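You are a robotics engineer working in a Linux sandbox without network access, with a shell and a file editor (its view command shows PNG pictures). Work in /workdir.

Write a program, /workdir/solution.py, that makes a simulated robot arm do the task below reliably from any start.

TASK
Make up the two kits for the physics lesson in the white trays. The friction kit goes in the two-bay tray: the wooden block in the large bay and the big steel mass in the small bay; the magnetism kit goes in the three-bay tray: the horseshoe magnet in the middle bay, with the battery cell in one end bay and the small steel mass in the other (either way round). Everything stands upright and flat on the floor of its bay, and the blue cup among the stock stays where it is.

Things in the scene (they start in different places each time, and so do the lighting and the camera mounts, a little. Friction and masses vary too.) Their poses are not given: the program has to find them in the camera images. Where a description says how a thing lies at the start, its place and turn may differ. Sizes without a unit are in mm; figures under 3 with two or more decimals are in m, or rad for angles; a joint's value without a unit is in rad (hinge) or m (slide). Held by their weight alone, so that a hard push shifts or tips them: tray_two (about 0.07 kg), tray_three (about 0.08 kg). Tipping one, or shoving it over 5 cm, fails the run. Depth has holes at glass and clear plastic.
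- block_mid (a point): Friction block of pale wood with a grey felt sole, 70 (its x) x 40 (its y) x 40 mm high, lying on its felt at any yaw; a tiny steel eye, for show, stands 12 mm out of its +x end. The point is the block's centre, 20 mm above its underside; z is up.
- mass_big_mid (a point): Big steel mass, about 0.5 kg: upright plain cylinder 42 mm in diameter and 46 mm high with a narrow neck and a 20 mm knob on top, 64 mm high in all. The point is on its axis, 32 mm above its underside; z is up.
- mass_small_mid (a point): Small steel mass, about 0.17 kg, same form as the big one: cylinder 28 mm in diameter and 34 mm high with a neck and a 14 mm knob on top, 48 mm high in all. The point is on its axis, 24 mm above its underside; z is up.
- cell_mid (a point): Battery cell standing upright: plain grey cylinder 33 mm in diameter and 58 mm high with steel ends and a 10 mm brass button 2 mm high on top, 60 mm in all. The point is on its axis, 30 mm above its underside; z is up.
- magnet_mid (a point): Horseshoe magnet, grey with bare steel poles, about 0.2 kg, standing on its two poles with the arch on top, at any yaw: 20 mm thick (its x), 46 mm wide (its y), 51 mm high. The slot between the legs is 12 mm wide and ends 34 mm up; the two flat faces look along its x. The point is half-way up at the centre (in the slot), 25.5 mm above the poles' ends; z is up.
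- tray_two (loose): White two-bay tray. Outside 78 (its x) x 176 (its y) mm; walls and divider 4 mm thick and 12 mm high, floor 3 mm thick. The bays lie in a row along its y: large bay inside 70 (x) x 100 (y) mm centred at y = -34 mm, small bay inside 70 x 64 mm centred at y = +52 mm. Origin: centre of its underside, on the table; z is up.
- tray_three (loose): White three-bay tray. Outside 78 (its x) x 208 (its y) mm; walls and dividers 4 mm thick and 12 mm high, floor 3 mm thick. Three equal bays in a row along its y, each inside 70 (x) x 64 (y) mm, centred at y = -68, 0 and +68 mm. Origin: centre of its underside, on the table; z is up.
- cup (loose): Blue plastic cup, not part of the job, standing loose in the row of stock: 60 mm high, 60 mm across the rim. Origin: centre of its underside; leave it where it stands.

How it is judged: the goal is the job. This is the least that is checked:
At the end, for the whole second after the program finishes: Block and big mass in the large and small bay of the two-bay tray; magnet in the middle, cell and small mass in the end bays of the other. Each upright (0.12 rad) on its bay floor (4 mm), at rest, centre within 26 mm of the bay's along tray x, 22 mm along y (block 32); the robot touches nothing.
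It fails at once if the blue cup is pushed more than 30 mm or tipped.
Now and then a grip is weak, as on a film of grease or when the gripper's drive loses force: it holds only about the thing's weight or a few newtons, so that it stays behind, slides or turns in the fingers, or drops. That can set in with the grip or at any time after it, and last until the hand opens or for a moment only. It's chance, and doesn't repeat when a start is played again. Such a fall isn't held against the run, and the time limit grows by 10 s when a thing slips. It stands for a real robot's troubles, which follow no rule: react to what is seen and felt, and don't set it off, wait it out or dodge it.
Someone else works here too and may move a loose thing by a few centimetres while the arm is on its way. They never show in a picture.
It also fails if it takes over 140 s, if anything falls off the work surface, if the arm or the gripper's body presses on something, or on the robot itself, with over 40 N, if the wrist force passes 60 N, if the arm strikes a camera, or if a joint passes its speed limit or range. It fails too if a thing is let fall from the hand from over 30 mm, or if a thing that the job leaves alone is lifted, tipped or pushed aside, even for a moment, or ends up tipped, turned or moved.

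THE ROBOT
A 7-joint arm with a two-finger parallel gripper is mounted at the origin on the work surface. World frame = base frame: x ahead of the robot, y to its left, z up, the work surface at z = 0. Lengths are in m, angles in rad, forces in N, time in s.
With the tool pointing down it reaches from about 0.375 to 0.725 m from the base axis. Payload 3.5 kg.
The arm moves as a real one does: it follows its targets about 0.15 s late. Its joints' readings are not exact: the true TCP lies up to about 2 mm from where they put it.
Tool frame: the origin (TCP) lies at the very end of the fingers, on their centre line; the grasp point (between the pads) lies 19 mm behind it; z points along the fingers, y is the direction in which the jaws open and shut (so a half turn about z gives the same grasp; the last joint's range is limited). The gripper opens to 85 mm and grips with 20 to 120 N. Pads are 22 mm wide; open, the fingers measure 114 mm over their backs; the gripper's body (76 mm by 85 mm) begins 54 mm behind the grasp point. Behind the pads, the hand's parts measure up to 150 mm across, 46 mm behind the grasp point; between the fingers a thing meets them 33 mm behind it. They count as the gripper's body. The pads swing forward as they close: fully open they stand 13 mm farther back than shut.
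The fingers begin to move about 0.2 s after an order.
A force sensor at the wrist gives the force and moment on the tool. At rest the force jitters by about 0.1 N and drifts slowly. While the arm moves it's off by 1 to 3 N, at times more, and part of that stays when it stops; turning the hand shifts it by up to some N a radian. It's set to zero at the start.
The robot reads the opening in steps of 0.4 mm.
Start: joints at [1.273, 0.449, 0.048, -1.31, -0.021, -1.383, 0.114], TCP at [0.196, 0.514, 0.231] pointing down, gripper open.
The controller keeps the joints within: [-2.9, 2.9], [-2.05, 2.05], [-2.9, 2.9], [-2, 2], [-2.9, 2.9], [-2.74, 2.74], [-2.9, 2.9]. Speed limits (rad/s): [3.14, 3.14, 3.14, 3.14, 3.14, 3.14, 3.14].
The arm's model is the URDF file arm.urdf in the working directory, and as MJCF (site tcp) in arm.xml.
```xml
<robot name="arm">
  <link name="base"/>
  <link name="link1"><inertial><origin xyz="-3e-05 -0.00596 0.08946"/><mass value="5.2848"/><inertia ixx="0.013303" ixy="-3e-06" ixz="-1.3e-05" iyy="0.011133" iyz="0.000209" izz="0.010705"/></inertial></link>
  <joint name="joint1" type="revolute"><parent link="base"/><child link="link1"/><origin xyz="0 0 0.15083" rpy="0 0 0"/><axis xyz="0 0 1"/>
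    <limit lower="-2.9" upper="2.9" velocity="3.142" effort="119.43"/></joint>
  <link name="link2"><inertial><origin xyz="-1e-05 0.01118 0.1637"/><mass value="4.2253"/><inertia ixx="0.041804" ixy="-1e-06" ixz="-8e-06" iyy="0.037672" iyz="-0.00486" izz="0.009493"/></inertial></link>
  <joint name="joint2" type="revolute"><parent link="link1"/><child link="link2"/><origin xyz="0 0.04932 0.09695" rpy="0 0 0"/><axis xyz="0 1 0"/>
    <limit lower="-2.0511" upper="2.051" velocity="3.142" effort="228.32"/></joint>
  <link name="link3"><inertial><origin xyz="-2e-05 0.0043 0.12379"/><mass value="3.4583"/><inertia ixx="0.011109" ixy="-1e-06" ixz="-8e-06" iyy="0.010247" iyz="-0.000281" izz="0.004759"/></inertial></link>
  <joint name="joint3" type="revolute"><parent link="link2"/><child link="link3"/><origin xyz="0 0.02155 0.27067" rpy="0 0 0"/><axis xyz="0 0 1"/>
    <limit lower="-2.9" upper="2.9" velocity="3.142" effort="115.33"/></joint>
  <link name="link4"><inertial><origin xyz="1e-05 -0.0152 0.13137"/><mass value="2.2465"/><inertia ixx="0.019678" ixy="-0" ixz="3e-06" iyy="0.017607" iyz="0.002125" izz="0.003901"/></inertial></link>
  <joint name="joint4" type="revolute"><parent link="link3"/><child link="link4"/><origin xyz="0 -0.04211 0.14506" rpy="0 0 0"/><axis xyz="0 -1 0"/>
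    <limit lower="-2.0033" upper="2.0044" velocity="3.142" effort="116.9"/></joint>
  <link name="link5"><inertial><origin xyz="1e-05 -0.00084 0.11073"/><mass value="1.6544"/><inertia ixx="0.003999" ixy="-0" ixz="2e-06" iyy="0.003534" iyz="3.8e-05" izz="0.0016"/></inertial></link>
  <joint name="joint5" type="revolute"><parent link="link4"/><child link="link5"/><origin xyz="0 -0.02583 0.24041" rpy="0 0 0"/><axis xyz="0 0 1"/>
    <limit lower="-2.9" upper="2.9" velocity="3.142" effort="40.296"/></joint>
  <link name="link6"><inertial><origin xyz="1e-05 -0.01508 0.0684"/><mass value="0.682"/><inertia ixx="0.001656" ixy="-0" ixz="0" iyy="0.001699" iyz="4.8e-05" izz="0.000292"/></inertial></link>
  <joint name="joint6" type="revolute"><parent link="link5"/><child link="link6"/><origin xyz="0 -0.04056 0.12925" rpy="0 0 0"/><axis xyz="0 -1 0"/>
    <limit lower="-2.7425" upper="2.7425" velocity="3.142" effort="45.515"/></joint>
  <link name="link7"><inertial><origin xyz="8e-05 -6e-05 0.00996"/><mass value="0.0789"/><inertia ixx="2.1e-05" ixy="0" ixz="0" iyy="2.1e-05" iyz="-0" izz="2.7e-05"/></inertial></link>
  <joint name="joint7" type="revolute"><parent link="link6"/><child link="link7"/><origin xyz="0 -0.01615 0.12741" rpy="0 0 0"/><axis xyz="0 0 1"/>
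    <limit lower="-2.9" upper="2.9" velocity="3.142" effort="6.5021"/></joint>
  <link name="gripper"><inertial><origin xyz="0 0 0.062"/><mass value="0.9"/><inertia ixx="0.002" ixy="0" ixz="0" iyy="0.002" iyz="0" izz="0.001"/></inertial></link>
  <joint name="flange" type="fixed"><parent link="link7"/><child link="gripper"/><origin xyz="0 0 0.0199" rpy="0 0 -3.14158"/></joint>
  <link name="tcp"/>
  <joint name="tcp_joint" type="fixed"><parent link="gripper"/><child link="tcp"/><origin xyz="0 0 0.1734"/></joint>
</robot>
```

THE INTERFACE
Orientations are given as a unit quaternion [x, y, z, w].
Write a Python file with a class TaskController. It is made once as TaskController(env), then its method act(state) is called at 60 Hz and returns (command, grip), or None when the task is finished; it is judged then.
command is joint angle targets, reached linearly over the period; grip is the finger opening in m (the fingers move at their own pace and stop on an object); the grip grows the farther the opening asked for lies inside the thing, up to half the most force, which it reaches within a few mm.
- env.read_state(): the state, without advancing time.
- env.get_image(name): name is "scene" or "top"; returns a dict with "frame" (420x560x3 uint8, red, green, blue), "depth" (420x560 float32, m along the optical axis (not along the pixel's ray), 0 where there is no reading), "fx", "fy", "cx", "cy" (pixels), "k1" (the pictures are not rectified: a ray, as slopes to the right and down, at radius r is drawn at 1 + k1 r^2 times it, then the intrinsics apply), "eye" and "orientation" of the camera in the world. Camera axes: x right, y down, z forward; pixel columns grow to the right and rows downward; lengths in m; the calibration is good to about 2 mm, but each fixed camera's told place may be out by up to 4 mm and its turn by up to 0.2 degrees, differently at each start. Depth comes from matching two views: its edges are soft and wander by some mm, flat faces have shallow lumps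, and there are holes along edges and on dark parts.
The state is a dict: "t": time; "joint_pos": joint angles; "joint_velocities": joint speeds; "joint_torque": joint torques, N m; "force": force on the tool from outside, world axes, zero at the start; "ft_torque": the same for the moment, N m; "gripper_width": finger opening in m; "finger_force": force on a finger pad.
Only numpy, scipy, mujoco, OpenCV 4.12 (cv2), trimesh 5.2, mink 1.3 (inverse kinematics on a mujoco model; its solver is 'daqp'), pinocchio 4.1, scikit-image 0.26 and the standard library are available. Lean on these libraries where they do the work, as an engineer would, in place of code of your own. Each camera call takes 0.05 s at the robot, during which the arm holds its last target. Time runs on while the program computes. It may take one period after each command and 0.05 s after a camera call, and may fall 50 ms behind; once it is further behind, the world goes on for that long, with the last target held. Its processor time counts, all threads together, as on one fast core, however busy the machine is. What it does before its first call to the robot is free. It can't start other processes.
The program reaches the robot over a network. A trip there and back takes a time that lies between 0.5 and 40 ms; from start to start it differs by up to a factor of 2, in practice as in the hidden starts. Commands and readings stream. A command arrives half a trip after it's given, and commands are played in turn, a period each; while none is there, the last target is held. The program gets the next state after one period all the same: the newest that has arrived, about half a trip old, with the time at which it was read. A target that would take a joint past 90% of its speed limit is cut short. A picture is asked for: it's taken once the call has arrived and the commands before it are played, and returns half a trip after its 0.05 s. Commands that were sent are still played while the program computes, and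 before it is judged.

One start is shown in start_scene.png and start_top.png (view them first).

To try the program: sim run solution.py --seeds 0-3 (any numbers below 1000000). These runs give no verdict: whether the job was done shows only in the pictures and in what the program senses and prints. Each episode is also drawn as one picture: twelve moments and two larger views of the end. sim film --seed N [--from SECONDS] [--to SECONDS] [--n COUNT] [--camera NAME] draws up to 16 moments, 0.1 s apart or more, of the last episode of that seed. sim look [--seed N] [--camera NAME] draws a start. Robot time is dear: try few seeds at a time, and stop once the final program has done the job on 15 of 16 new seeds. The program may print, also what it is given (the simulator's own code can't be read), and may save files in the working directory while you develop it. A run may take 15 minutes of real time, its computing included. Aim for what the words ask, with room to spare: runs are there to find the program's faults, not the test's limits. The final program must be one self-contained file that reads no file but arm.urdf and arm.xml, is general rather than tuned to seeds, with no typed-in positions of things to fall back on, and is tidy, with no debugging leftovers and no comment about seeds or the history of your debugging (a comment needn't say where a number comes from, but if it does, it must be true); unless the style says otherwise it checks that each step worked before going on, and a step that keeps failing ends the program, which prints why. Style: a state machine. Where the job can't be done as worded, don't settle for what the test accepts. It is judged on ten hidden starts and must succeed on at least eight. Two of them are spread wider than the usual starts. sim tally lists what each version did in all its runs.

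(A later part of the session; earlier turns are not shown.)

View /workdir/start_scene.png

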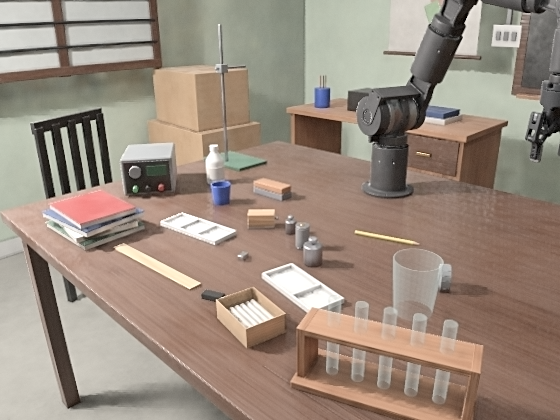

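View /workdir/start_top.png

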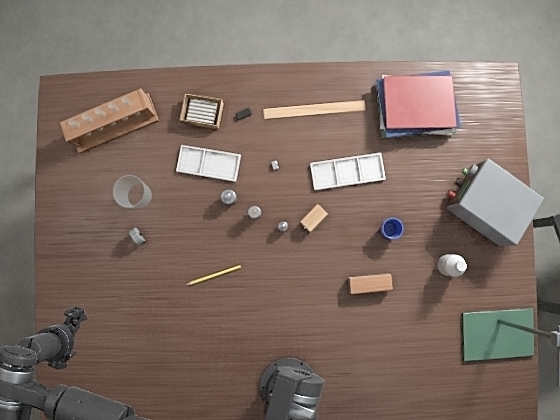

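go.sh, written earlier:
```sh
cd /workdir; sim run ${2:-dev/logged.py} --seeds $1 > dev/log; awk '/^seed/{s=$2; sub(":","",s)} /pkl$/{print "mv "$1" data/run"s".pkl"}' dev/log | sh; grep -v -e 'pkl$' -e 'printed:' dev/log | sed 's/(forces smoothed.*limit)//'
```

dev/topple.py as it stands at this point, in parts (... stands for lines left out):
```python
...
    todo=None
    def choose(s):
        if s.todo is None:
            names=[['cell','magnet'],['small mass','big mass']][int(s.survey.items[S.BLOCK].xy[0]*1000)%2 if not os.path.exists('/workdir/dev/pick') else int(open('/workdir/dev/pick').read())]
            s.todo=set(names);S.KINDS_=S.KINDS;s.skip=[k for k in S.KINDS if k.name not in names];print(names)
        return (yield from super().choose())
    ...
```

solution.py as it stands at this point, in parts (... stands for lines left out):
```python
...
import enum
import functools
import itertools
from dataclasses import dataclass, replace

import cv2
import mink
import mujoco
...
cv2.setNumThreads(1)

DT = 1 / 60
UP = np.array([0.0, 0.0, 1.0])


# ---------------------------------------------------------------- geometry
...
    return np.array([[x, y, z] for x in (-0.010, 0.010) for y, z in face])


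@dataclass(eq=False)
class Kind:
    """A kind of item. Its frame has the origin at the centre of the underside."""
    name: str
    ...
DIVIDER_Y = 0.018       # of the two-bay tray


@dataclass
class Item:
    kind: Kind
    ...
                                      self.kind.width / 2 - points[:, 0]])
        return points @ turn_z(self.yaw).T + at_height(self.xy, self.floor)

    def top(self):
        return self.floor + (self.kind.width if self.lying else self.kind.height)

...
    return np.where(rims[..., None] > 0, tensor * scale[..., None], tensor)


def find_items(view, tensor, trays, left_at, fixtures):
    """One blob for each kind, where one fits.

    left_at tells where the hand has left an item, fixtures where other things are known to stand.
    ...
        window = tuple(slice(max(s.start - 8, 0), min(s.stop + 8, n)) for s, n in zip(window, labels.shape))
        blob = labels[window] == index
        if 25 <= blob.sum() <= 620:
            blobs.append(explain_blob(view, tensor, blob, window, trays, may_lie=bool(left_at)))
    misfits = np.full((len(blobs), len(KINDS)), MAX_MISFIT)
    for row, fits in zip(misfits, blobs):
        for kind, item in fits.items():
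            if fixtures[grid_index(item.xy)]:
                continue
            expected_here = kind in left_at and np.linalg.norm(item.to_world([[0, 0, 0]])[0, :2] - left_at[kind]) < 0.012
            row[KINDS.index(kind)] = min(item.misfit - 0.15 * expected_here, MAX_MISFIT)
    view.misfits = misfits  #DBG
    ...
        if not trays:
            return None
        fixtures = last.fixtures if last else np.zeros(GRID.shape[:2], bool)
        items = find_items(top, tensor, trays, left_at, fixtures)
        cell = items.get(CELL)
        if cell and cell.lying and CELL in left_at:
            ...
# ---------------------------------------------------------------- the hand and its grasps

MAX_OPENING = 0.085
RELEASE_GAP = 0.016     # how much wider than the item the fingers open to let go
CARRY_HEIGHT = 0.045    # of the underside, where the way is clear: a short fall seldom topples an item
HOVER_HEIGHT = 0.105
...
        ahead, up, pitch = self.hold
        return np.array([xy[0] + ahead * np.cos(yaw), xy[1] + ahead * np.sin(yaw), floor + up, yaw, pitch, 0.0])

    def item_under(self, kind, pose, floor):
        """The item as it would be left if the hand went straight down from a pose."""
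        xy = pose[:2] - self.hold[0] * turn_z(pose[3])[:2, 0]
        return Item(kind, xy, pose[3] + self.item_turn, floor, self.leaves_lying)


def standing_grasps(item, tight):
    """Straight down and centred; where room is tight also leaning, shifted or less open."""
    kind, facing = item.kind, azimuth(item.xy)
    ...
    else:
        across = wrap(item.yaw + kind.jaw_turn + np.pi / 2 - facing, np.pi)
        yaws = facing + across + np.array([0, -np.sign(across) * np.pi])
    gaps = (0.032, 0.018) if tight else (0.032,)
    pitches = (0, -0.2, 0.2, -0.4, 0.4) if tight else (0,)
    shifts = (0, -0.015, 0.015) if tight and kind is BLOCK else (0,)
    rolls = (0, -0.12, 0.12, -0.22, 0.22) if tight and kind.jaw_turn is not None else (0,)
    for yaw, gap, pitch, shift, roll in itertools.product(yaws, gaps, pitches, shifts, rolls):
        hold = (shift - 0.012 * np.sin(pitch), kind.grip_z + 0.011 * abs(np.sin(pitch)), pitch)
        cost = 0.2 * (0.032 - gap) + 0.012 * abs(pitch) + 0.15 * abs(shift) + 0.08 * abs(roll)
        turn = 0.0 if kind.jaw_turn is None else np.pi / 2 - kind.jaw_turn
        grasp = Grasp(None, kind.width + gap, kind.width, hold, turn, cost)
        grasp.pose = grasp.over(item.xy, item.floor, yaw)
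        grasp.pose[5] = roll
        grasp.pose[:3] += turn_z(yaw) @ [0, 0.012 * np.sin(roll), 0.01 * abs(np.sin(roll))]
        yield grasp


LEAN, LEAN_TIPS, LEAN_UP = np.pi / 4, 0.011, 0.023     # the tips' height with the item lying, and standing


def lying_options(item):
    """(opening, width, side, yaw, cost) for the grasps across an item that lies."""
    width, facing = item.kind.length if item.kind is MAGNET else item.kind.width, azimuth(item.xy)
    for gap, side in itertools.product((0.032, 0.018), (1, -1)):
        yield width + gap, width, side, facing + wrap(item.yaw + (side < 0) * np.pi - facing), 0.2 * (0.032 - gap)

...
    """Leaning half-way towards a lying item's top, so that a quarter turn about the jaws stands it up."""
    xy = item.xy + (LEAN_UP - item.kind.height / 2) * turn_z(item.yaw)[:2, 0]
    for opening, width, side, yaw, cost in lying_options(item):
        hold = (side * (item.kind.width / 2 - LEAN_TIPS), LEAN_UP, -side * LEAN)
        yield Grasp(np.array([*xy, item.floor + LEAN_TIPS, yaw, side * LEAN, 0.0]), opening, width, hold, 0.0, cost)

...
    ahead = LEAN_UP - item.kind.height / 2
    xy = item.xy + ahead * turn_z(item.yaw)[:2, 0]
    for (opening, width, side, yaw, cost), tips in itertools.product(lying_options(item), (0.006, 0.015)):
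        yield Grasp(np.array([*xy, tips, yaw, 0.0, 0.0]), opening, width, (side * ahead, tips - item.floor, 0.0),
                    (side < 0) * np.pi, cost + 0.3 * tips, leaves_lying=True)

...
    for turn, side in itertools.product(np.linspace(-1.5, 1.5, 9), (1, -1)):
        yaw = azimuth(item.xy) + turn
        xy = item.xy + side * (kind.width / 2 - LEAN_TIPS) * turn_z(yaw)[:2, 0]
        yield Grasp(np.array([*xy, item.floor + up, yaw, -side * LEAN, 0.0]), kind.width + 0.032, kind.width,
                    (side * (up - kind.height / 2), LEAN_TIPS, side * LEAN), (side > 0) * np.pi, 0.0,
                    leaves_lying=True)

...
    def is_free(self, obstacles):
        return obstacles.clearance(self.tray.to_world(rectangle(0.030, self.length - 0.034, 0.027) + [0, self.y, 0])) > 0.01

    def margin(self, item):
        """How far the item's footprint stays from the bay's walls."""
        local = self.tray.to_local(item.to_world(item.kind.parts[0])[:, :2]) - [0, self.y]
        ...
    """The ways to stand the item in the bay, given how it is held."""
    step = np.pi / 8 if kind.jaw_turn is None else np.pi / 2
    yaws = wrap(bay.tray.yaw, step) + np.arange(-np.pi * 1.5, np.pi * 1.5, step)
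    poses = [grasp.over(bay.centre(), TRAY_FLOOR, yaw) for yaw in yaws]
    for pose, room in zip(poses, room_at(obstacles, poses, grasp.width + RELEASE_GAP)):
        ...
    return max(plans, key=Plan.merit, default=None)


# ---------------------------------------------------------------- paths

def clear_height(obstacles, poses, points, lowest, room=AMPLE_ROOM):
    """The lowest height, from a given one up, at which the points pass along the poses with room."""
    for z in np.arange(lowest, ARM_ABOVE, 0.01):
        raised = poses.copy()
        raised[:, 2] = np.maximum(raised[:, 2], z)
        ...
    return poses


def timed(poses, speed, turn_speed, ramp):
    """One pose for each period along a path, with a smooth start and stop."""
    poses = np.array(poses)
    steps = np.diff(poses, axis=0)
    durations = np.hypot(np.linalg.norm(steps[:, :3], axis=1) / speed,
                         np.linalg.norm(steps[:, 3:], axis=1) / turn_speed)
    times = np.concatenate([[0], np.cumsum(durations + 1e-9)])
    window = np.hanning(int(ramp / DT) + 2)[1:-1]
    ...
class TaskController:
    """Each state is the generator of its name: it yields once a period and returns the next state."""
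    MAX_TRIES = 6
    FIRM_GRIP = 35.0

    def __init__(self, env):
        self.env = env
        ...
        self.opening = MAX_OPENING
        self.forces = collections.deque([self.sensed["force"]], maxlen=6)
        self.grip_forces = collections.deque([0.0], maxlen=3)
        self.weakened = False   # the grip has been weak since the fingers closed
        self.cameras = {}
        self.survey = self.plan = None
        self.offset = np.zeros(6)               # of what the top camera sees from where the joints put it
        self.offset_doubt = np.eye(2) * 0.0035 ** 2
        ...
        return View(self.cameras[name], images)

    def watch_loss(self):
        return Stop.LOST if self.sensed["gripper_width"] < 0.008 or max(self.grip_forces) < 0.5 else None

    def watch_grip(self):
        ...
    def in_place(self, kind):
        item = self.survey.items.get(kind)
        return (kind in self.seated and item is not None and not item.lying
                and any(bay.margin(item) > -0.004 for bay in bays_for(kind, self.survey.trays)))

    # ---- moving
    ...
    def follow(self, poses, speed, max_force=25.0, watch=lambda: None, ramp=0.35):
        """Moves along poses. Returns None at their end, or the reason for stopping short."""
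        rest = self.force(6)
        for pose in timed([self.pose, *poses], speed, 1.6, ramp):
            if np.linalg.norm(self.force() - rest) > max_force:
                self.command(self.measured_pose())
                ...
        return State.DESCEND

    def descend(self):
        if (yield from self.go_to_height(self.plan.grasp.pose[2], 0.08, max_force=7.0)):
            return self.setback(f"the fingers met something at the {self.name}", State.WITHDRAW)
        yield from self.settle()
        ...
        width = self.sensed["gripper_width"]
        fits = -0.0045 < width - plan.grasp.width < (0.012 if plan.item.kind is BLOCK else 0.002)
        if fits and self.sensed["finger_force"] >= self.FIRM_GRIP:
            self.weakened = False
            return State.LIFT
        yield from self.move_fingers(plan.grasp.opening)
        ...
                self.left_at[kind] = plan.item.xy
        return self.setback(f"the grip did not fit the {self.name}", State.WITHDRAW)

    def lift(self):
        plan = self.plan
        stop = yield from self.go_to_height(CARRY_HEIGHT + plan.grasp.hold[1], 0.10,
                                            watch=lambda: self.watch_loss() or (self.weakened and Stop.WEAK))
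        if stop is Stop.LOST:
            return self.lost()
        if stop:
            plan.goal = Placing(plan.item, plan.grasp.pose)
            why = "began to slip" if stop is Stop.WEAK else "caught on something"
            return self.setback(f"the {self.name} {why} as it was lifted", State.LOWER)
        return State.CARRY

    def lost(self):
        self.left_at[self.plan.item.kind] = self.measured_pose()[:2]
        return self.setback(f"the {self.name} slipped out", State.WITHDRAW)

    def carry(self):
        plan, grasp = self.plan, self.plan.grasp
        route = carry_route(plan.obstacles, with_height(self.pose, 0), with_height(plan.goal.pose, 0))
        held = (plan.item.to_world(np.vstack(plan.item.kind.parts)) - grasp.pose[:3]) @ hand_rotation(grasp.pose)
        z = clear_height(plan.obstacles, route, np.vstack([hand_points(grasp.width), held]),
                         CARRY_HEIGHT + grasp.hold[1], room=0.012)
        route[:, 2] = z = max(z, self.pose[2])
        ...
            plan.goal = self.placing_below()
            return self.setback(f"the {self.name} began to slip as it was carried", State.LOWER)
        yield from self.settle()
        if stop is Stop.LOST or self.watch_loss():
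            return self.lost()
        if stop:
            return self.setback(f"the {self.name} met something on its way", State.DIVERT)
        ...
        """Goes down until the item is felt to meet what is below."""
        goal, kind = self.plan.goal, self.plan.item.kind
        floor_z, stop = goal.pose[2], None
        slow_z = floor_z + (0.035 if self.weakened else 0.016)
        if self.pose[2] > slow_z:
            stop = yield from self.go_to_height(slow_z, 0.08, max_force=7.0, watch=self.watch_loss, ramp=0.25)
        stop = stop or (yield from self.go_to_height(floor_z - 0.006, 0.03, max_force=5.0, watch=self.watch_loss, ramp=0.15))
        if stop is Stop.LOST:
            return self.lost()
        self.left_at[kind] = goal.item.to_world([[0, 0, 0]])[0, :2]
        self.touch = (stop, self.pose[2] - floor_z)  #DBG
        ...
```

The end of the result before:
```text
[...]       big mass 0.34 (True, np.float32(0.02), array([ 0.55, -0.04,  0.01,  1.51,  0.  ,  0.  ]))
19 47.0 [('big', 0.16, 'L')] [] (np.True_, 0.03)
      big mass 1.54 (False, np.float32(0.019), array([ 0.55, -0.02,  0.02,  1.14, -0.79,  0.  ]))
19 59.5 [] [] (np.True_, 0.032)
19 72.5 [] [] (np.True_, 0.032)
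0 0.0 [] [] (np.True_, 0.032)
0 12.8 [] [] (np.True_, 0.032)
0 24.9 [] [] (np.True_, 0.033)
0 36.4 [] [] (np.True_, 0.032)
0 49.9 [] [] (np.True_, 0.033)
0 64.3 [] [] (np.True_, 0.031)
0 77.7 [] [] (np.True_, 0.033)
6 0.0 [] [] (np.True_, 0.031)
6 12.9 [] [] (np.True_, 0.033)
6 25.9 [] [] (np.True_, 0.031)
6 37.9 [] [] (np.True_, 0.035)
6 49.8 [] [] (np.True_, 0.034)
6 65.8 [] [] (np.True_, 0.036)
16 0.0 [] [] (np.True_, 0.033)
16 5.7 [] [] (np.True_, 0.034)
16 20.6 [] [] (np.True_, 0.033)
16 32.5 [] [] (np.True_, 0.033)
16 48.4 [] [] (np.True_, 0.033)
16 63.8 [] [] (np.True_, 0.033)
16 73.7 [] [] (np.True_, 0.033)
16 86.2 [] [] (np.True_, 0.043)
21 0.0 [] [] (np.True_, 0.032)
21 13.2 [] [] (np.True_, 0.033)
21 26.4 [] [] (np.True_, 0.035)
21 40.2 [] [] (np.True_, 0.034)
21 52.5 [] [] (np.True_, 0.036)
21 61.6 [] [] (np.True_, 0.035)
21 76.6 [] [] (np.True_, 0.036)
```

```bash
cd /workdir; python - <<'E'
s=open('solution.py').read()
s=s.replace("def find_items(view, tensor, trays, left_at, fixtures):","def find_items(view, tensor, trays, left_at, fixtures, may_lie):").replace("may_lie=bool(left_at)))","may_lie))").replace("trays, left_at, fixtures)\n","trays, left_at, fixtures, may_lie=last is not None)\n")
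open('solution.py','w').write(s)
s=open('dev/topple.py').read()
s=s.replace("[['cell','magnet'],['small mass','big mass']]","[['cell'],['small mass','magnet']]").replace("        return r\n","        if k is S.CELL: s.left_at[k]=s.left_at[k]+S.turn_z(s.pose[3])[:2,0]*.1\n        return r\n")
open('dev/topple.py','w').write(s)
E
echo 0 > dev/pick; sh dev/go.sh 5 dev/topple.py; echo 1 > dev/pick; sh dev/go.sh 4 dev/topple.py
```

```text
seed 5: ran (80.03 s, 5.94 s of it while the program computed)
  peaks : {'wrist_N': 23.07, 'joint_speed': 0.77}
    ['cell']
       0.9 s  fetching the cell
      10.5 s  the cell slipped out
       foot [0.503 0.078] pose [ 0.516  0.08   0.022  0.143  0.85  -0.001]
             cell err [19.4  3.8] m0.12 margin -102.6 carry 45 touch 0.0 | cell LYING
      14.1 s  the cell is not upright
            grasp [0.542 0.085 0.006 0.149 0.    0.   ] 0.065 0.02
             cell err [-0.8 -0.5] m0.14 margin -114.1 carry 45 touch 0.3 | cell LYING | button -0.013
      27.0 s  the cell is not upright
             cell err [0.5 1.4] m0.14 margin -108.2 carry 45 touch 1.6 | button -0.010
      40.2 s  the cell is not upright
             cell err [0.3 0.1] m0.12 margin -103.9 carry 45 touch 0.6 | cell LYING | button -0.010
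      53.2 s  the cell is not upright
             button 0.036
      66.4 s  fetching the cell
             cell err [-1.7 -0.3] m0.14 margin 15.0 carry 45 touch 0.5
      78.5 s  both kits are made up
       offset [-0.014  0.051]
seed 5 drawn, picture: /workdir/pics/film_33_5.png
1 run
seed 4: ran (93.72 s, 5.09 s of it while the program computed)
  peaks : {'wrist_N': 23.62, 'joint_speed': 0.75}
    ['small mass', 'magnet']
       0.9 s  fetching the magnet
      11.6 s  the magnet slipped out
       foot [0.478 0.017] pose [ 0.471  0.015  0.018 -1.352  0.004  0.477]
             magnet err [ 5.9 -4. ] m0.16 margin -149.3 carry 45 touch 0.0 | magnet LYING
      15.4 s  the magnet is not upright
            grasp [0.46  0.013 0.006 0.24  0.    0.   ] 0.078 0.02
             magnet err [-3.2  3.3] m0.15 margin -127.1 carry 45 touch 0.6 | magnet LYING
      27.6 s  the magnet is not upright
             magnet err [-2.2  0.6] m0.14 margin -142.0 carry 45 touch 0.2
      40.5 s  fetching the magnet
             magnet err [-1.6  4.5] m0.13 margin 10.9 carry 45 touch 0.4
      54.0 s  fetching the small mass
      62.9 s  the small mass slipped out
       foot [ 0.413 -0.106] pose [ 0.42  -0.096  0.023  0.97   0.851  0.001]
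             small mass err [ 8.8 15. ] m0.12 margin -170.2 carry 45 touch 0.4 | small mass LYING
      66.4 s  the small mass is not upright
             small mass err [ 0.1 -4.3] m0.07 margin -134.0 carry 45 touch -1.8
      79.2 s  fetching the small mass
             small mass err [-0.2  1.2] m0.13 margin 16.8 carry 45 touch -1.5
      92.2 s  both kits are made up
       offset [-0.646  3.063]
seed 4 drawn, picture: /workdir/pics/film_34_4.png
1 run
```

```bash
cd /workdir; python - <<'E'
import re
s=open('solution.py').read()
def rep(a,b):
    global s
    assert s.count(a)==1,(s.count(a),a)
    s=s.replace(a,b)
def between(a,b,new):
    global s
    i=s.index(a);j=s.index(b,i) if b else len(s)
    s=s[:i]+new+s[j:]
between('    def lift(self)','    def carry(self)','''    def lift(self):
        plan = self.plan
        stop = yield from self.go_to_height(CARRY_HEIGHT + plan.grasp.hold[1], 0.10, max_force=35.0,
                                            watch=lambda: Stop.WEAK if self.weakened else None)
        if not stop:
            return State.CARRY
        plan.goal = Placing(plan.item, plan.grasp.pose)
        why = "began to slip" if stop is Stop.WEAK else "caught on something"
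        return self.setback(f"the {self.name} {why} as it was lifted", State.LOWER)

    def after_loss(self, resume):
        """Lets the fingers shut, to tell a fall from an item caught again, as a mass may be by its knob."""
        yield from self.move_fingers(0.0)
        if not self.watch_loss():
            return resume
        if self.sensed["gripper_width"] > EMPTY:
            return State.DIVERT if self.setback(f"the {self.name} is barely held", None) else resume
        self.left_at[self.plan.item.kind] = self.pose[:2]
        return self.setback(f"the {self.name} slipped out", State.WITHDRAW)

''')
rep('''        if not self.watch_loss():
            return resume
        if self.sensed["gripper_width"] > EMPTY:
            return State.DIVERT if self.setback(f"the {self.name} is barely held", None) else resume
''','''        if self.sensed["gripper_width"] > self.SHUT:
            self.trust_pads = not self.watch_loss()
            return resume
''')
rep('''        return Stop.LOST if self.sensed["gripper_width"] < 0.008 or max(self.grip_forces) < 0.5 else None''',
'''        """The pads feel a loss sooner than the fingers shut."""
        unloaded = self.trust_pads and max(self.grip_forces) < 0.5
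        return Stop.LOST if unloaded or self.sensed["gripper_width"] <= self.SHUT else None''')
rep("    FIRM_GRIP = 35.0\n","    FIRM_GRIP = 35.0    # N on a pad\n    SHUT = 0.005\n")
rep("        self.cameras = {}\n","        self.trust_pads = True  # false once they have felt nothing with the item still between them\n        self.cameras = {}\n")
rep("            self.weakened = False\n            return State.LIFT","            self.weakened, self.trust_pads = False, True\n            return State.LIFT")
rep('''        if stop is Stop.LOST or self.watch_loss():
            return self.lost()''','''        if stop is Stop.LOST or self.watch_loss():
            return (yield from self.after_loss(State.CARRY))''')
rep('''        if stop is Stop.LOST:
            return self.lost()''','''        if stop is Stop.LOST:
            return (yield from self.after_loss(State.LOWER))''')
rep("(0.035 if self.weakened else 0.016)","(CARRY_HEIGHT if self.weakened else 0.016)")
rep("if self.pose[2] > slow_z:","if self.pose[2] > slow_z + 0.002:")
rep("self.go_to_height(slow_z, 0.08,","self.go_to_height(slow_z, 0.06,")
rep("self.go_to_height(self.plan.grasp.pose[2], 0.08,","self.go_to_height(self.plan.grasp.pose[2], 0.06,")
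rep("np.linalg.norm(steps[:, 3:], axis=1) / turn_speed)","np.linalg.norm(steps[:, 3:] / TURN_SPEEDS, axis=1))")
rep("def timed(poses, speed, turn_speed, ramp):","def timed(poses, speed, ramp):")
rep("speed, 1.6, ramp)","speed, ramp)")
rep("# ---------------------------------------------------------------- paths\n","# ---------------------------------------------------------------- paths\n\nTURN_SPEEDS = np.array([1.5, 0.8, 0.8])     # rad/s in yaw, pitch and roll\n\n")
rep('''                and any(bay.margin(item) > -0.004 for bay in bays_for(kind, self.survey.trays)))''','''                and any(bay.has(item) for bay in bays_for(kind, self.survey.trays)))''')
rep('''    def margin(self, item):''','''    def has(self, item):
        return np.linalg.norm(item.xy - self.centre()) < 0.014 and self.margin(item) > -0.003

    def margin(self, item):''')
between('def standing_grasps','LEAN, LEAN_TIPS','''def jaw_options(item, tight):
    """(yaw, the item's yaw less that, width, cost) for the ways across a standing item."""
    kind, facing = item.kind, azimuth(item.xy)
    if kind.jaw_turn is None:
        return [(facing + turn, 0.0, kind.width, 0.0) for turn in np.arange(-8, 8) * np.pi / 16]
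    ways = [(np.pi / 2 - kind.jaw_turn, kind.width, 0.0)]
    if tight and kind is MAGNET:
        ways.append((-kind.jaw_turn, kind.length, 0.010))
    return [(facing + wrap(item.yaw - turn + flip - facing), turn, width, cost)
            for turn, width, cost in ways for flip in (0, np.pi)]


def standing_grasps(item, tight):
    """Straight down and centred; where room is tight also leaning, shifted or less open."""
    kind = item.kind
    gaps = (GRASP_GAP, TIGHT_GAP) if tight else (GRASP_GAP,)
    pitches = (0, -0.2, 0.2, -0.4, 0.4) if tight else (0,)
    shifts = (0, -0.015, 0.015) if tight and kind is BLOCK else (0,)
    rolls = (0, -0.12, 0.12, -0.22, 0.22) if tight and kind.jaw_turn is not None else (0,)
    for (yaw, turn, width, cost), gap, pitch, shift, roll in itertools.product(
            jaw_options(item, tight), gaps, pitches, shifts, rolls):
        hold = Hold(shift - 0.012 * np.sin(pitch), kind.grip_z + 0.011 * abs(np.sin(pitch)), pitch)
        cost += 0.2 * (GRASP_GAP - gap) + 0.012 * abs(pitch) + 0.15 * abs(shift) + 0.08 * abs(roll)
        pose = hold.over(item.xy, item.floor, yaw)
        pose[:3] += turn_z(yaw) @ [0, 0.012 * np.sin(roll), 0.01 * abs(np.sin(roll))]
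        pose[5] = roll
        yield Grasp(pose, width + gap, width, hold, turn, cost)


''')
between('@dataclass\nclass Grasp','    def item_under','''class Hold(NamedTuple):
    """Where the hand is on an item when that is set down."""
    ahead: float        # from the item's middle, along the hand's x
    up: float           # from its underside
    pitch: float

    def over(self, xy, floor, yaw):
        """The hand's pose that sets the item down at a place."""
        return np.array([*(xy + self.ahead * heading(yaw)), floor + self.up, yaw, self.pitch, 0.0])


@dataclass
class Grasp:
    pose: np.ndarray
    opening: float
    width: float        # of the item between the jaws
    hold: Hold
    item_turn: float    # the item's yaw when it is set down, less the hand's
    cost: float
    leaves_lying: bool = False
    room: float = 0.0

''')
s=s.replace("grasp.over(","grasp.hold.over(").replace("hold[0]","hold.ahead").replace("hold[1]","hold.up").replace("hold[2]","hold.pitch")
rep("hold = (side * (item.kind.width","hold = Hold(side * (item.kind.width")
rep("width, (side * ahead, tips - item.floor, 0.0)","width, Hold(side * ahead, tips - item.floor, 0.0)")
rep("                    (side * (up - kind.height / 2)","                    Hold(side * (up - kind.height / 2)")
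s=re.sub(r"turn_z\(([\w.\[\]]+)\)\[:2, 0\]",r"heading(\1)",s)
rep("def wrap(","def heading(angle):\n    return np.array([np.cos(angle), np.sin(angle)])\n\n\ndef wrap(")
s=s.replace("(0.032, 0.018)","(GRASP_GAP, TIGHT_GAP)").replace("(0.032 - gap)","(GRASP_GAP - gap)").replace("kind.width + 0.032","kind.width + GRASP_GAP")
rep("RELEASE_GAP = 0.016     # how much wider than the item the fingers open to let go","GRASP_GAP, TIGHT_GAP, RELEASE_GAP = 0.032, 0.018, 0.016     # how much wider than the item the fingers open")
rep("from dataclasses import dataclass, replace\n","from dataclasses import dataclass, replace\nfrom typing import NamedTuple\n")
rep("UP = np.array([0.0, 0.0, 1.0])\n","")
s=s.replace("item.to_world([[0, 0, 0]])[0, :2]","item.foot()")
rep("    def top(self):","    def foot(self):\n        return self.to_world([[0, 0, 0]])[0, :2]\n\n    def top(self):")
s=''.join(l for l in s.splitlines(True) if '#DBG' not in l)
open('solution.py','w').write(s)
E
cat solution.py; awk 'length>120{print FILENAME": "FNR}' solution.py
```

```text
"""Makes up the friction kit and the magnetism kit in the two white trays.

A state machine moves one item per round: look, plan, approach, descend, grip, lift,
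carry, lower, release, withdraw. Each round starts from a new look, which also checks
the round before, so an item that slipped or was moved is simply fetched again.
"""
import collections
import enum
import functools
import itertools
from dataclasses import dataclass, replace
from typing import NamedTuple

import cv2
import mink
import mujoco
import numpy as np
import trimesh
from scipy import ndimage
from scipy.optimize import linear_sum_assignment
from scipy.spatial.transform import Rotation
from skimage.graph import route_through_array
from skimage.morphology import convex_hull_image, local_maxima, reconstruction
from skimage.segmentation import watershed

cv2.setNumThreads(1)

DT = 1 / 60


# ---------------------------------------------------------------- geometry

def turn_z(angle):
    c, s = np.cos(angle), np.sin(angle)
    return np.array([[c, -s, 0.0], [s, c, 0.0], [0.0, 0.0, 1.0]])


def heading(angle):
    return np.array([np.cos(angle), np.sin(angle)])


def wrap(angle, period=2 * np.pi):
    return (angle + period / 2) % period - period / 2


def at_height(xy, z):
    return np.array([xy[0], xy[1], z])


def circle(radius, z):
    a = np.linspace(0, 2 * np.pi, 32, endpoint=False)
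    return np.column_stack([radius * np.cos(a), radius * np.sin(a), np.full(a.size, z)])


def rectangle(size_x, size_y, z):
    return np.array([[i * size_x / 2, j * size_y / 2, z] for i, j in ((1, 1), (-1, 1), (-1, -1), (1, -1))])


def cylinder(diameter, bottom, top):
    return np.vstack([circle(diameter / 2, bottom), circle(diameter / 2, top)])


def horseshoe():
    a = np.linspace(0, np.pi, 13)
    face = [(0.023, 0.0), *zip(0.023 * np.cos(a), 0.028 + 0.023 * np.sin(a)), (-0.023, 0.0)]
    return np.array([[x, y, z] for x in (-0.010, 0.010) for y, z in face])


@dataclass(eq=False)
class Kind:
    """A kind of item. Its frame has the origin at the centre of the underside."""
    name: str
    parts: tuple                # convex point sets, the main body first
    width: float                # between the jaws
    length: float               # along the pads
    height: float
    grip_z: float               # the finger tips' height over the underside
    jaw_turn: float = None      # the jaws' direction, from the item's x; None if it is round
    rim: np.ndarray = None      # the outline of the body's flat top
    slot: tuple = ()            # the width and height of a slot through it along its x
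    lying_turns: int = 0        # how many directions to try for its top when it lies
    lying_marks: tuple = ()     # outlines that show where its top points when it lies

    def __post_init__(self):
        meshes = [trimesh.convex.convex_hull(part) for part in self.parts]
        points = np.vstack([trimesh.sample.sample_surface(mesh, 12000, seed=0)[0] for mesh in meshes])
        if self.slot:
            points = points[(np.abs(points[:, 1]) > self.slot[0] / 2) | (points[:, 2] > self.slot[1])]
        self.surface = points[np.unique(np.rint(points / 0.002), axis=0, return_index=True)[1]]


def side_patch(x, width, bottom, top):
    return np.array([[x, i * width / 2, z] for i, z in ((1, bottom), (1, top), (-1, top), (-1, bottom))])


def steel_mass(name, diameter, shoulder, knob, height, grip_z):
    return Kind(name, (cylinder(diameter, 0, shoulder), cylinder(knob, shoulder, height)),
                diameter, diameter, height, grip_z, rim=circle(diameter / 2, shoulder),
                lying_turns=8, lying_marks=(side_patch(0, knob, shoulder, height),))


BLOCK = Kind("block", (np.vstack([rectangle(0.070, 0.040, 0), rectangle(0.070, 0.040, 0.040)]),),
             0.040, 0.070, 0.040, 0.016, jaw_turn=np.pi / 2, rim=rectangle(0.070, 0.040, 0.040))
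BIG_MASS = steel_mass("big mass", 0.042, 0.046, 0.020, 0.064, 0.019)
SMALL_MASS = steel_mass("small mass", 0.028, 0.034, 0.014, 0.048, 0.016)
CELL = Kind("cell", (cylinder(0.033, 0, 0.058),), 0.033, 0.033, 0.060, 0.017,
            rim=circle(0.0165, 0.058), lying_turns=1)
MAGNET = Kind("magnet", (horseshoe(),), 0.020, 0.046, 0.051, 0.016, jaw_turn=0.0, slot=(0.012, 0.034),
              lying_turns=12, lying_marks=(side_patch(-0.010, 0.012, 0, 0.034),))
KINDS = (MAGNET, BIG_MASS, BLOCK, CELL, SMALL_MASS)

CUP_HEIGHT = 0.060
TRAY_WIDTH, TRAY_WALL, TRAY_FLOOR, BAY_WIDTH = 0.078, 0.012, 0.003, 0.070
TRAY_LENGTH = {"three-bay": 0.208, "two-bay": 0.176}
DIVIDER_Y = 0.018       # of the two-bay tray


@dataclass
class Item:
    kind: Kind
    xy: np.ndarray      # of its middle
    yaw: float
    floor: float = 0.0  # the height of what it rests on
    lying: bool = False
    misfit: float = 0.0

    def to_world(self, points):
        """Lying, the item's z is level, with its top towards its yaw."""
        points = np.asarray(points, float)
        if self.lying:
            points = np.column_stack([points[:, 2] - self.kind.height / 2, points[:, 1],
                                      self.kind.width / 2 - points[:, 0]])
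        return points @ turn_z(self.yaw).T + at_height(self.xy, self.floor)

    def foot(self):
        return self.to_world([[0, 0, 0]])[0, :2]

    def top(self):
        return self.floor + (self.kind.width if self.lying else self.kind.height)


@dataclass
class Tray:
    name: str
    xy: np.ndarray
    yaw: float

    def to_world(self, points):
        return np.asarray(points, float) @ turn_z(self.yaw).T + at_height(self.xy, 0)

    def to_local(self, xy):
        return (xy - self.xy) @ turn_z(self.yaw)[:2, :2]

    def covers(self, xy, margin=0.0):
        half = np.array([TRAY_WIDTH, TRAY_LENGTH[self.name]]) / 2
        return (np.abs(self.to_local(xy)) < half + margin).all(axis=-1)

    def rim(self):
        return self.to_world(rectangle(TRAY_WIDTH, TRAY_LENGTH[self.name], TRAY_WALL))


# ---------------------------------------------------------------- cameras

class Camera:
    def __init__(self, image):
        self.focal = np.array([image["fx"], image["fy"]])
        self.centre = np.array([image["cx"], image["cy"]])
        self.k1 = image["k1"]
        self.eye = np.array(image["eye"], float)
        self.rot = Rotation.from_quat(image["orientation"]).as_matrix()
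        rows, cols = image["depth"].shape
        pixels = np.dstack(np.meshgrid(np.arange(cols), np.arange(rows))).astype(float)
        matrix = np.array([[image["fx"], 0, image["cx"]], [0, image["fy"], image["cy"]], [0, 0, 1]])
        slopes = cv2.undistortPoints(pixels.reshape(-1, 1, 2), matrix, np.array([self.k1, 0, 0, 0]))
        self.rays = np.dstack([slopes.reshape(rows, cols, 2), np.ones((rows, cols))]) @ self.rot.T
        self.level(image["depth"])

    def level(self, depth):
        """Corrects the told tilt and height, so that the work surface comes out at z = 0."""
        p = (self.rays * depth[..., None] + self.eye)[depth > 0][::5]
        p = p[(np.abs(p[:, 2]) < 0.02) & (np.hypot(p[:, 0], p[:, 1]) < 0.9) & (p[:, 0] > 0)]
        terms = np.column_stack([p[:, :2] - self.eye[:2], np.ones(len(p))])
        keep = np.ones(len(p), bool)
        for band in (0.010, 0.007, 0.007, 0.007):
            plane = np.linalg.lstsq(terms[keep], p[keep, 2], rcond=None)[0]
            keep = np.abs(terms @ plane - p[:, 2]) < band
        fix = Rotation.from_rotvec([-plane[1], plane[0], 0]).as_matrix()
        self.rot = fix @ self.rot
        self.rays = (self.rays @ fix.T).astype(np.float32)
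        self.eye[2] -= plane[2]

    def project(self, points):
        local = (points - self.eye) @ self.rot
        slopes = local[..., :2] / local[..., 2:]
        return slopes * (1 + self.k1 * (slopes ** 2).sum(-1, keepdims=True)) * self.focal + self.centre

    def on_plane(self, pixel, z):
        ray = cv2.getRectSubPix(self.rays, (1, 1), (float(pixel[0]), float(pixel[1])))[0, 0]
        return (self.eye + ray * (z - self.eye[2]) / ray[2])[:2]


def sample(image, pixels, border=0.0):
    pixels = pixels.astype(np.float32)
    return cv2.remap(image.astype(np.float32, copy=False), pixels, None, cv2.INTER_LINEAR, borderValue=border)


def grow(mask, pixels):
    disc = cv2.getStructuringElement(cv2.MORPH_ELLIPSE, (2 * pixels + 1,) * 2)
    return cv2.dilate(mask.astype(np.uint8), disc) > 0


def despeckle(mask, size=3):
    return cv2.morphologyEx(mask.astype(np.uint8), cv2.MORPH_OPEN, np.ones((size, size), np.uint8)) > 0


class View:
    """The mean of a few pictures from one camera, with each pixel's point in the world."""

    def __init__(self, camera, images):
        self.camera = camera
        self.colour = np.mean([im["frame"] for im in images], axis=0, dtype=np.float32)
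        depths = np.array([im["depth"] for im in images], np.float32)
        total, count = depths.sum(0), (depths > 0).sum(0, dtype=np.float32)
        near_total, near_count = (cv2.boxFilter(a, -1, (3, 3), normalize=False) for a in (total, count))
        self.valid = (count > 0) | (near_count > 2.5 * len(images))
        self.depth = np.where(count > 0, total / np.maximum(count, 1), near_total / np.maximum(near_count, 1))
        self.points = camera.rays * self.depth[..., None] + camera.eye.astype(np.float32)
        self.height = np.where(self.valid, self.points[..., 2], np.float32(0))
        self.smooth = cv2.GaussianBlur(self.height, (0, 0), 0.8)
        red, green, blue = cv2.split(self.colour)
        self.warmth = (red - blue) / (red + green + blue + 1)
        self.pale = np.minimum(np.minimum(red, green), blue)
        self.blue = self.warmth < -0.10

    def edge_tensor(self):
        gx, gy = (cv2.Scharr(self.colour, -1, *order, scale=1 / 32) for order in ((1, 0), (0, 1)))
        return cv2.merge([cv2.transform(a, np.ones((1, 3))) for a in (gx * gx, 2 * gx * gy, gy * gy)])


# ---------------------------------------------------------------- fitting outlines to colour edges

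def trace(polygon):
    """Points about a pixel apart along a closed polygon, with their unit normals."""
    closed = np.vstack([polygon, polygon[:1]])
    sides = np.diff(closed, axis=0)
    lengths = np.linalg.norm(sides, axis=1)
    along = np.concatenate([[0], np.cumsum(lengths)])
    s = np.linspace(0, along[-1], max(int(along[-1]), 8), endpoint=False)
    side = np.searchsorted(along, s, side="right") - 1
    tangent = sides[side] / lengths[side, None]
    return closed[side] + tangent * (s - along[side])[:, None], tangent[:, ::-1] * [1, -1]


def hull(pixels):
    return cv2.convexHull(pixels.astype(np.float32))[:, 0].astype(float)


def snap_to_edges(camera, tensor, thing, outlines, z, max_turn):
    """Shifts a thing by a few pixels, and turns it, to put its outlines on edges in the picture.

    Returns the moved thing and the mean strength of the edges under its outlines.
    """
    shifted = np.zeros(2)
    for max_shift, count, turn_count in ((3.0, 11, 9), (0.5, 5, 7)):
        steps = np.linspace(-max_shift, max_shift, count)
        shifts = np.dstack(np.meshgrid(steps, steps)).reshape(-1, 2)
        best = (-1.0, None, None)
        for turn in np.unique(np.linspace(-max_turn, max_turn, turn_count)):
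            traced = [trace(p) for p in outlines(replace(thing, yaw=thing.yaw + turn))]
            points, normals = (np.vstack(a) for a in zip(*traced))
            weights = np.column_stack([normals[:, 0] ** 2, normals.prod(axis=1), normals[:, 1] ** 2])
            energy = np.einsum("spk,pk->sp", sample(tensor, shifts[:, None] + points), weights.astype(np.float32))
            score = np.sqrt(np.sqrt(np.maximum(energy, 0))).mean(axis=1)
            score *= 1 - 0.012 * ((shifted + shifts) ** 2).sum(axis=1)
            if score.max() > best[0]:
                best = (score.max(), shifts[score.argmax()], turn)
        strength, shift, turn = best
        xy = camera.on_plane(camera.project(at_height(thing.xy, z)) + shift, z)
        thing = replace(thing, xy=xy, yaw=thing.yaw + turn)
        shifted, max_turn = shifted + shift, max_turn / 5
    return thing, strength


# ---------------------------------------------------------------- finding the trays

CELL_SIZE = 0.004       # of the plan-view grid, which spans the arm's reach
GRID_X, GRID_Y = np.arange(0.10, 0.90, CELL_SIZE), np.arange(-0.72, 0.72, CELL_SIZE)
GRID = np.dstack(np.meshgrid(GRID_X, GRID_Y, indexing="ij"))
GRID_RADIUS = np.linalg.norm(GRID, axis=2)


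def grid_index(xy):
    index = np.rint((np.asarray(xy) - GRID[0, 0]) / CELL_SIZE).astype(int)
    return tuple(np.clip(index, 0, np.array(GRID.shape[:2]) - 1).T)


def grid_pixels(camera, z):
    return camera.project(np.dstack([GRID, np.full(GRID.shape[:2], z)]))


def whiteness(view):
    """In plan view: +1 on low white things, -1 on other low things, 0 where the surface is hidden."""
    pixels = grid_pixels(view.camera, TRAY_WALL)
    low = view.valid & ~grow(despeckle(view.height > 0.022), 1)
    seen = (sample(low, pixels) > 0.9) & (GRID_RADIUS < 0.85)
    pale, warmth = sample(view.pale, pixels), sample(view.warmth, pixels)
    table, white = np.percentile(pale[seen], [50, 99])
    bright = np.clip((pale - table) / (white - table) / 0.6, 0, 1)
    neutral = np.clip(1.5 - 1.5 * warmth / np.median(warmth[seen]), 0, 1)
    return np.where(seen, 2 * bright * neutral - 1, 0).astype(np.float32)


def tray_candidates(name, white, allowed, yaws):
    """The best few places for a white rectangle of the tray's size with no white around it."""
    pad = 32
    rows, cols = ndimage.find_objects(allowed.astype(int))[0]
    window = np.pad(white, pad)[rows.start:rows.stop + 2 * pad, cols.start:cols.stop + 2 * pad]
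    offsets = np.dstack(np.mgrid[-pad:pad + 1, -pad:pad + 1]) * CELL_SIZE
    scores = []
    for yaw in yaws:
        tray = Tray(name, np.zeros(2), yaw)
        inside = tray.covers(offsets)
        around = tray.covers(offsets, 0.010) & ~inside
        template = 0.6 * inside / inside.sum() - 0.4 * around / around.sum()
        scores.append(cv2.matchTemplate(window, template.astype(np.float32), cv2.TM_CCORR))
    places, best = GRID[rows, cols], np.where(allowed[rows, cols], np.max(scores, axis=0), 0)
    while best.max() > 0.4:
        cell = np.unravel_index(best.argmax(), best.shape)
        yield Tray(name, places[cell], yaws[np.argmax([score[cell] for score in scores])]), best[cell]
        best[np.linalg.norm(places - places[cell], axis=2) < TRAY_WIDTH] = 0


def divider_contrast(view, tray, y):
    across, along = np.meshgrid(np.linspace(-0.028, 0.028, 15), np.linspace(y - 0.009, y + 0.009, 13))
    points = tray.to_world(np.dstack([across, along, np.full(along.shape, 0.008)]))
    return np.ptp(np.median(sample(view.pale, view.camera.project(points)), axis=1))


def find_trays(view, tensor, known):
    """Both trays, or none; known ones are sought near their last places and keep their directions."""
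    def outlines(t):
        return [view.camera.project(t.rim())]

    white, options = whiteness(view), []
    for name in TRAY_LENGTH:
< truncated lines 346-1101 >
...ng

    def force(self, count=2):
        return np.mean(list(self.forces)[-count:], axis=0)

    def measured_pose(self):
        pose = self.kinematics.pose_at(self.sensed["joint_pos"]) + self.offset
        pose[3] = self.pose[3] + wrap(pose[3] - self.pose[3])
        return pose

    def take_view(self, name, count):
        images = [self.env.get_image(name) for _ in range(count)]
        if name not in self.cameras:
            self.cameras[name] = Camera(images[0])
        return View(self.cameras[name], images)

    def watch_loss(self):
        """The pads feel a loss sooner than the fingers shut."""
        unloaded = self.trust_pads and max(self.grip_forces) < 0.5
        return Stop.LOST if unloaded or self.sensed["gripper_width"] <= self.SHUT else None

    def watch_grip(self):
        """A weak grip ends a carry as soon as there is room below to set the item down."""
        if self.weakened and not self.watch_loss() and self.placing_below():
            return Stop.WEAK
        return self.watch_loss()

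    def placing_below(self):
        plan, grasp = self.plan, self.plan.grasp
        pose = with_height(self.pose, grasp.hold.up)
        item = grasp.item_under(plan.item.kind, pose, 0.0)
        if (abs(pose[4] - grasp.hold.pitch) < 0.05 and bare_radius(plan.obstacles, item.xy) > item.kind.length / 2 + 0.012
                and room_at(plan.obstacles, [pose], grasp.opening)[0] > 0.008):
            return Placing(item, pose)
        return None

    def scene_changed(self, holding):
        """Whether anything that the plan depends on has moved since the look.

        None if nothing seems to have, but the item to be picked up is hidden from both cameras.
        """
        plan, survey, confirmed = self.plan, self.survey, holding
        for name in ("scene", "top"):
            view = self.take_view(name, 2)
            usable = survey.comparable(view, name, min(ITEM_TOP, self.pose[2] - 0.005))
            if holding:
                held = plan.grasp.item_under(plan.item.kind, self.pose, self.pose[2] - plan.grasp.hold.up)
                usable &= ~grow(silhouette(view.camera, [plan.item, held], usable.shape), 6)
                moved, spots = False, [plan.goal.item.xy]
            else:
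                moved = survey.item_moved(view, name, usable, plan.item)
                spots = np.linspace(plan.item.xy, plan.goal.item.xy, 8)
            if (moved or survey.moved_near(view, name, usable, spots)
                    or (plan.goal.bay and survey.tray_moved(view, name, plan.goal.bay.tray))):
                return True
            confirmed |= moved is not None
        return False if confirmed else None

    def learn_offset(self):
        """A Kalman step from where the last item is seen against where the hand set it down."""
        plan, self.to_check = self.to_check, None
        item = plan and self.survey.items.get(plan.item.kind)
        if not item or np.linalg.norm(item.xy - plan.goal.item.xy) > 0.012:
            return
        # The jaws centre the item; along the pads it keeps the error it was picked up with.
        picked, placed = (heading(pose[3]) for pose in (plan.grasp.pose, plan.goal.pose))
        effect, doubt = np.eye(2) - np.outer(placed, picked), self.offset_doubt
        gain = doubt @ effect.T @ np.linalg.inv(effect @ doubt @ effect.T + np.eye(2) * 0.0025 ** 2)
        self.offset[:2] += gain @ (item.xy - plan.goal.item.xy)
        self.offset_doubt = (np.eye(2) - gain @ effect) @ doubt

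    def in_place(self, kind):
        item = self.survey.items.get(kind)
        return (kind in self.seated and item is not None and not item.lying
                and any(bay.has(item) for bay in bays_for(kind, self.survey.trays)))

    # ---- moving

    def command(self, pose):
        self.pose = pose
        self.joints = self.kinematics.step_to(pose - self.offset)

    def settle(self):
        for _ in range(round(0.6 / DT)):
            yield
            if np.abs(self.sensed["joint_velocities"]).max() < 0.02:
                return

    def follow(self, poses, speed, max_force=25.0, watch=lambda: None, ramp=0.35):
        """Moves along poses. Returns None at their end, or the reason for stopping short."""
        rest = self.force(6)
        for pose in timed([self.pose, *poses], speed, ramp):
            if np.linalg.norm(self.force() - rest) > max_force:
                self.command(self.measured_pose())
                yield from self.settle()
                return Stop.PUSH
            stop = watch()
            if stop:
                yield from self.settle()
                return stop
            self.command(pose)
            yield
        return None

    def go_to_height(self, z, speed, **guards):
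        return (yield from self.follow([with_height(self.pose, z)], speed, **guards))

    def travel(self, end):
        """Takes the empty hand to a pose, over whatever is in the way."""
        poses = swing(self.pose, end)
        z = clear_height(self.survey.obstacles(), poses, hand_points(MAX_OPENING), HOVER_HEIGHT)
        poses[:, 2] = np.maximum(poses[:, 2], z)
        stop = None
        if z > self.pose[2] + 0.005:
            stop = yield from self.go_to_height(z, 0.3)
        stop = stop or (yield from self.follow(poses, 0.5, ramp=0.5))
        if z > end[2] + 0.005:
            stop = stop or (yield from self.go_to_height(end[2], 0.2, max_force=10.0))
        yield from self.settle()
        return stop

    def draw_back(self):
        """Takes the hand out from under the top camera; after a setback to a slightly different place."""
        angle = np.clip(azimuth(self.pose), -0.6, 0.6) + 0.15 * ((self.setbacks.total() + 1) % 3 - 1)
        return (yield from self.travel(np.array([0.27 * np.cos(angle), 0.27 * np.sin(angle), 0.30, angle, 0, 0])))

    def move_fingers(self, opening):
        self.opening = opening
        widths = collections.deque(maxlen=8)
        for tick in range(round(1.8 / DT)):
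            yield
            if tick * DT > 0.3:
                widths.append(self.sensed["gripper_width"])
            if len(widths) == widths.maxlen and np.ptp(widths) < 0.0005:
                return

    # ---- the states

    def look(self):
        """Finds the trays, the items and whatever else stands about."""
        if self.gives_up():
            return State.FAILED
        if self.survey is not None and (yield from self.draw_back()):
            return self.setback("the hand met something on its way", State.WITHDRAW)
        views = {"top": self.take_view("top", 4), "scene": self.take_view("scene", 2)}
        survey = Survey.make(views, self.survey, self.left_at)
        if not survey:
            return self.setback("the trays are not to be seen", State.LOOK)
        self.survey = survey
        self.learn_offset()
        yield
        return State.CHOOSE

    def choose(self):
        """Picks the next item, leaving cramped ones until their neighbours are gone."""
        to_do = [kind for kind in KINDS if not self.in_place(kind)]
        if not to_do:
            self.say("both kits are made up")
            return State.DONE
        items, plans = self.survey.items, []
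        for item in (items[kind] for kind in to_do if kind in items):
            obstacles = self.survey.obstacles(but=item.kind)
            if item.lying:
                plan = plan_aside(item, obstacles, raising_grasps, shifting_grasps)
            elif item.kind is CELL and CELL in self.fallen and not self.survey.shows_button(item):
                plan = plan_aside(item, obstacles, felling_grasps)
            else:
                bays = [bay for bay in bays_for(item.kind, self.survey.trays) if bay.is_free(obstacles)]
                plan = plan_to_bay(item, bays, obstacles)
            if plan:
                plans.append(plan)
                if plan.room() > 0.015 and plan.grasp.cost < 0.004:
                    break
        yield
        if not plans:
            names = ", ".join(kind.name + ("" if kind in items else " (not seen)") for kind in to_do)
            return self.setback(f"no way to fetch and place: {names}", State.LOOK)
        self.plan = max(plans, key=lambda plan: plan.room() - plan.grasp.cost)
        self.seated.discard(self.plan.item.kind)
        if not self.plan.goal.bay:
            self.fallen.add(self.plan.item.kind)
            return self.setback(f"the {self.name} is not upright", State.APPROACH)
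        self.fallen.discard(self.plan.item.kind)
        self.say(f"fetching the {self.name}")
        return State.APPROACH

    @property
    def name(self):
        return self.plan.item.kind.name

    def approach(self):
        plan = self.plan
        self.opening = plan.grasp.opening
        z = clear_height(plan.obstacles, plan.grasp.pose[None], hand_points(MAX_OPENING), HOVER_HEIGHT)
        hover = with_height(plan.grasp.pose, z)
        stop = yield from self.travel(hover)
        changed = not stop and self.scene_changed(holding=False)
        if changed is None:
            stop = yield from self.draw_back()
            changed = not stop and self.scene_changed(holding=False)
            if not (stop or changed):
                stop = yield from self.travel(hover)
        if stop:
            return self.setback("the hand met something on its way", State.WITHDRAW)
        if changed:
            return self.setback(f"things moved before the {self.name} was reached", State.LOOK)
        yield
        return State.DESCEND

    def descend(self):
        if (yield from self.go_to_height(self.plan.grasp.pose[2], 0.06, max_force=7.0)):
            return self.setback(f"the fingers met something at the {self.name}", State.WITHDRAW)
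        yield from self.settle()
        return State.GRIP

    def grip(self):
        plan = self.plan
        yield from self.move_fingers(0.0)
        width = self.sensed["gripper_width"]
        fits = -0.0045 < width - plan.grasp.width < (0.012 if plan.item.kind is BLOCK else 0.002)
        if fits and self.sensed["finger_force"] >= self.FIRM_GRIP:
            self.weakened, self.trust_pads = False, True
            return State.LIFT
        yield from self.move_fingers(plan.grasp.opening)
        if fits:
            why = f"the grip on the {self.name} is weak"
            return self.setback(why, State.GRIP if self.setbacks[why] + 1 < self.MAX_TRIES else State.WITHDRAW)
        for kind in KINDS:
            if kind.jaw_turn is None and -0.003 < width - kind.width < 0.0:
                self.left_at[kind] = plan.item.xy
        return self.setback(f"the grip did not fit the {self.name}", State.WITHDRAW)

    def lift(self):
        plan = self.plan
        stop = yield from self.go_to_height(CARRY_HEIGHT + plan.grasp.hold.up, 0.10, max_force=35.0,
                                            watch=lambda: Stop.WEAK if self.weakened else None)
        if not stop:
            return State.CARRY
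        plan.goal = Placing(plan.item, plan.grasp.pose)
        why = "began to slip" if stop is Stop.WEAK else "caught on something"
        return self.setback(f"the {self.name} {why} as it was lifted", State.LOWER)

    def after_loss(self, resume):
        """Lets the fingers shut, to tell a fall from an item caught again, as a mass may be by its knob."""
        yield from self.move_fingers(0.0)
        if self.sensed["gripper_width"] > self.SHUT:
            self.trust_pads = not self.watch_loss()
            return resume
        self.left_at[self.plan.item.kind] = self.pose[:2]
        return self.setback(f"the {self.name} slipped out", State.WITHDRAW)

    def carry(self):
        plan, grasp = self.plan, self.plan.grasp
        route = carry_route(plan.obstacles, with_height(self.pose, 0), with_height(plan.goal.pose, 0))
        held = (plan.item.to_world(np.vstack(plan.item.kind.parts)) - grasp.pose[:3]) @ hand_rotation(grasp.pose)
        z = clear_height(plan.obstacles, route, np.vstack([hand_points(grasp.width), held]),
                         CARRY_HEIGHT + grasp.hold.up, room=0.012)
        route[:, 2] = z = max(z, self.pose[2])
        stop = None
        if z > self.pose[2] + 0.003:
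            stop = yield from self.go_to_height(z, 0.10, watch=self.watch_grip)
        stop = stop or (yield from self.follow(route, 0.18, max_force=12.0, watch=self.watch_grip, ramp=0.45))
        if stop is Stop.WEAK:
            plan.goal = self.placing_below()
            return self.setback(f"the {self.name} began to slip as it was carried", State.LOWER)
        yield from self.settle()
        if stop is Stop.LOST or self.watch_loss():
            return (yield from self.after_loss(State.CARRY))
        if stop:
            return self.setback(f"the {self.name} met something on its way", State.DIVERT)
        if plan.goal.bay and not self.weakened:
            if self.scene_changed(holding=True):
                return self.setback(f"things moved while the {self.name} was carried", State.DIVERT)
            yield
        return State.LOWER

    def divert(self):
        """Gives up on the goal and takes the item to bare work surface, so that the hand is free to look."""
        plan = self.plan
        if self.gives_up():
            return State.FAILED
        yield from self.go_to_height(max(self.pose[2], CARRY_HEIGHT + plan.grasp.hold.up), 0.10, max_force=np.inf)
        plan.goal = (spare_placing(plan.item.kind, plan.grasp, plan.obstacles, self.pose)
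                     or Placing(plan.item, plan.grasp.pose))
        return State.CARRY

    def lower(self):
        """Goes down until the item is felt to meet what is below."""
        goal, kind = self.plan.goal, self.plan.item.kind
        floor_z, stop = goal.pose[2], None
        slow_z = floor_z + (CARRY_HEIGHT if self.weakened else 0.016)
        if self.pose[2] > slow_z + 0.002:
            stop = yield from self.go_to_height(slow_z, 0.06, max_force=7.0, watch=self.watch_loss, ramp=0.25)
        stop = stop or (yield from self.go_to_height(floor_z - 0.006, 0.03, max_force=5.0, watch=self.watch_loss, ramp=0.15))
        if stop is Stop.LOST:
            return (yield from self.after_loss(State.LOWER))
        self.left_at[kind] = goal.item.foot()
        if goal.bay and not stop:
            return self.setback(f"the {self.name} was not felt to touch down", State.RELEASE)
        if goal.bay and self.pose[2] > floor_z + 0.0065:
            return self.setback(f"the {self.name} touched down early", State.RELEASE if self.weakened else State.DIVERT)
        if goal.bay:
            self.seated.add(kind)
            self.to_check = None if self.weakened else self.plan
        return State.RELEASE

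    def release(self):
        yield from self.move_fingers(self.plan.grasp.width + RELEASE_GAP)
        return State.WITHDRAW

    def withdraw(self):
        yield from self.go_to_height(max(self.pose[2] + 0.01, HOVER_HEIGHT), 0.2, max_force=np.inf)
        return State.LOOK
solution.py: 820
solution.py: 1132
solution.py: 1394
```

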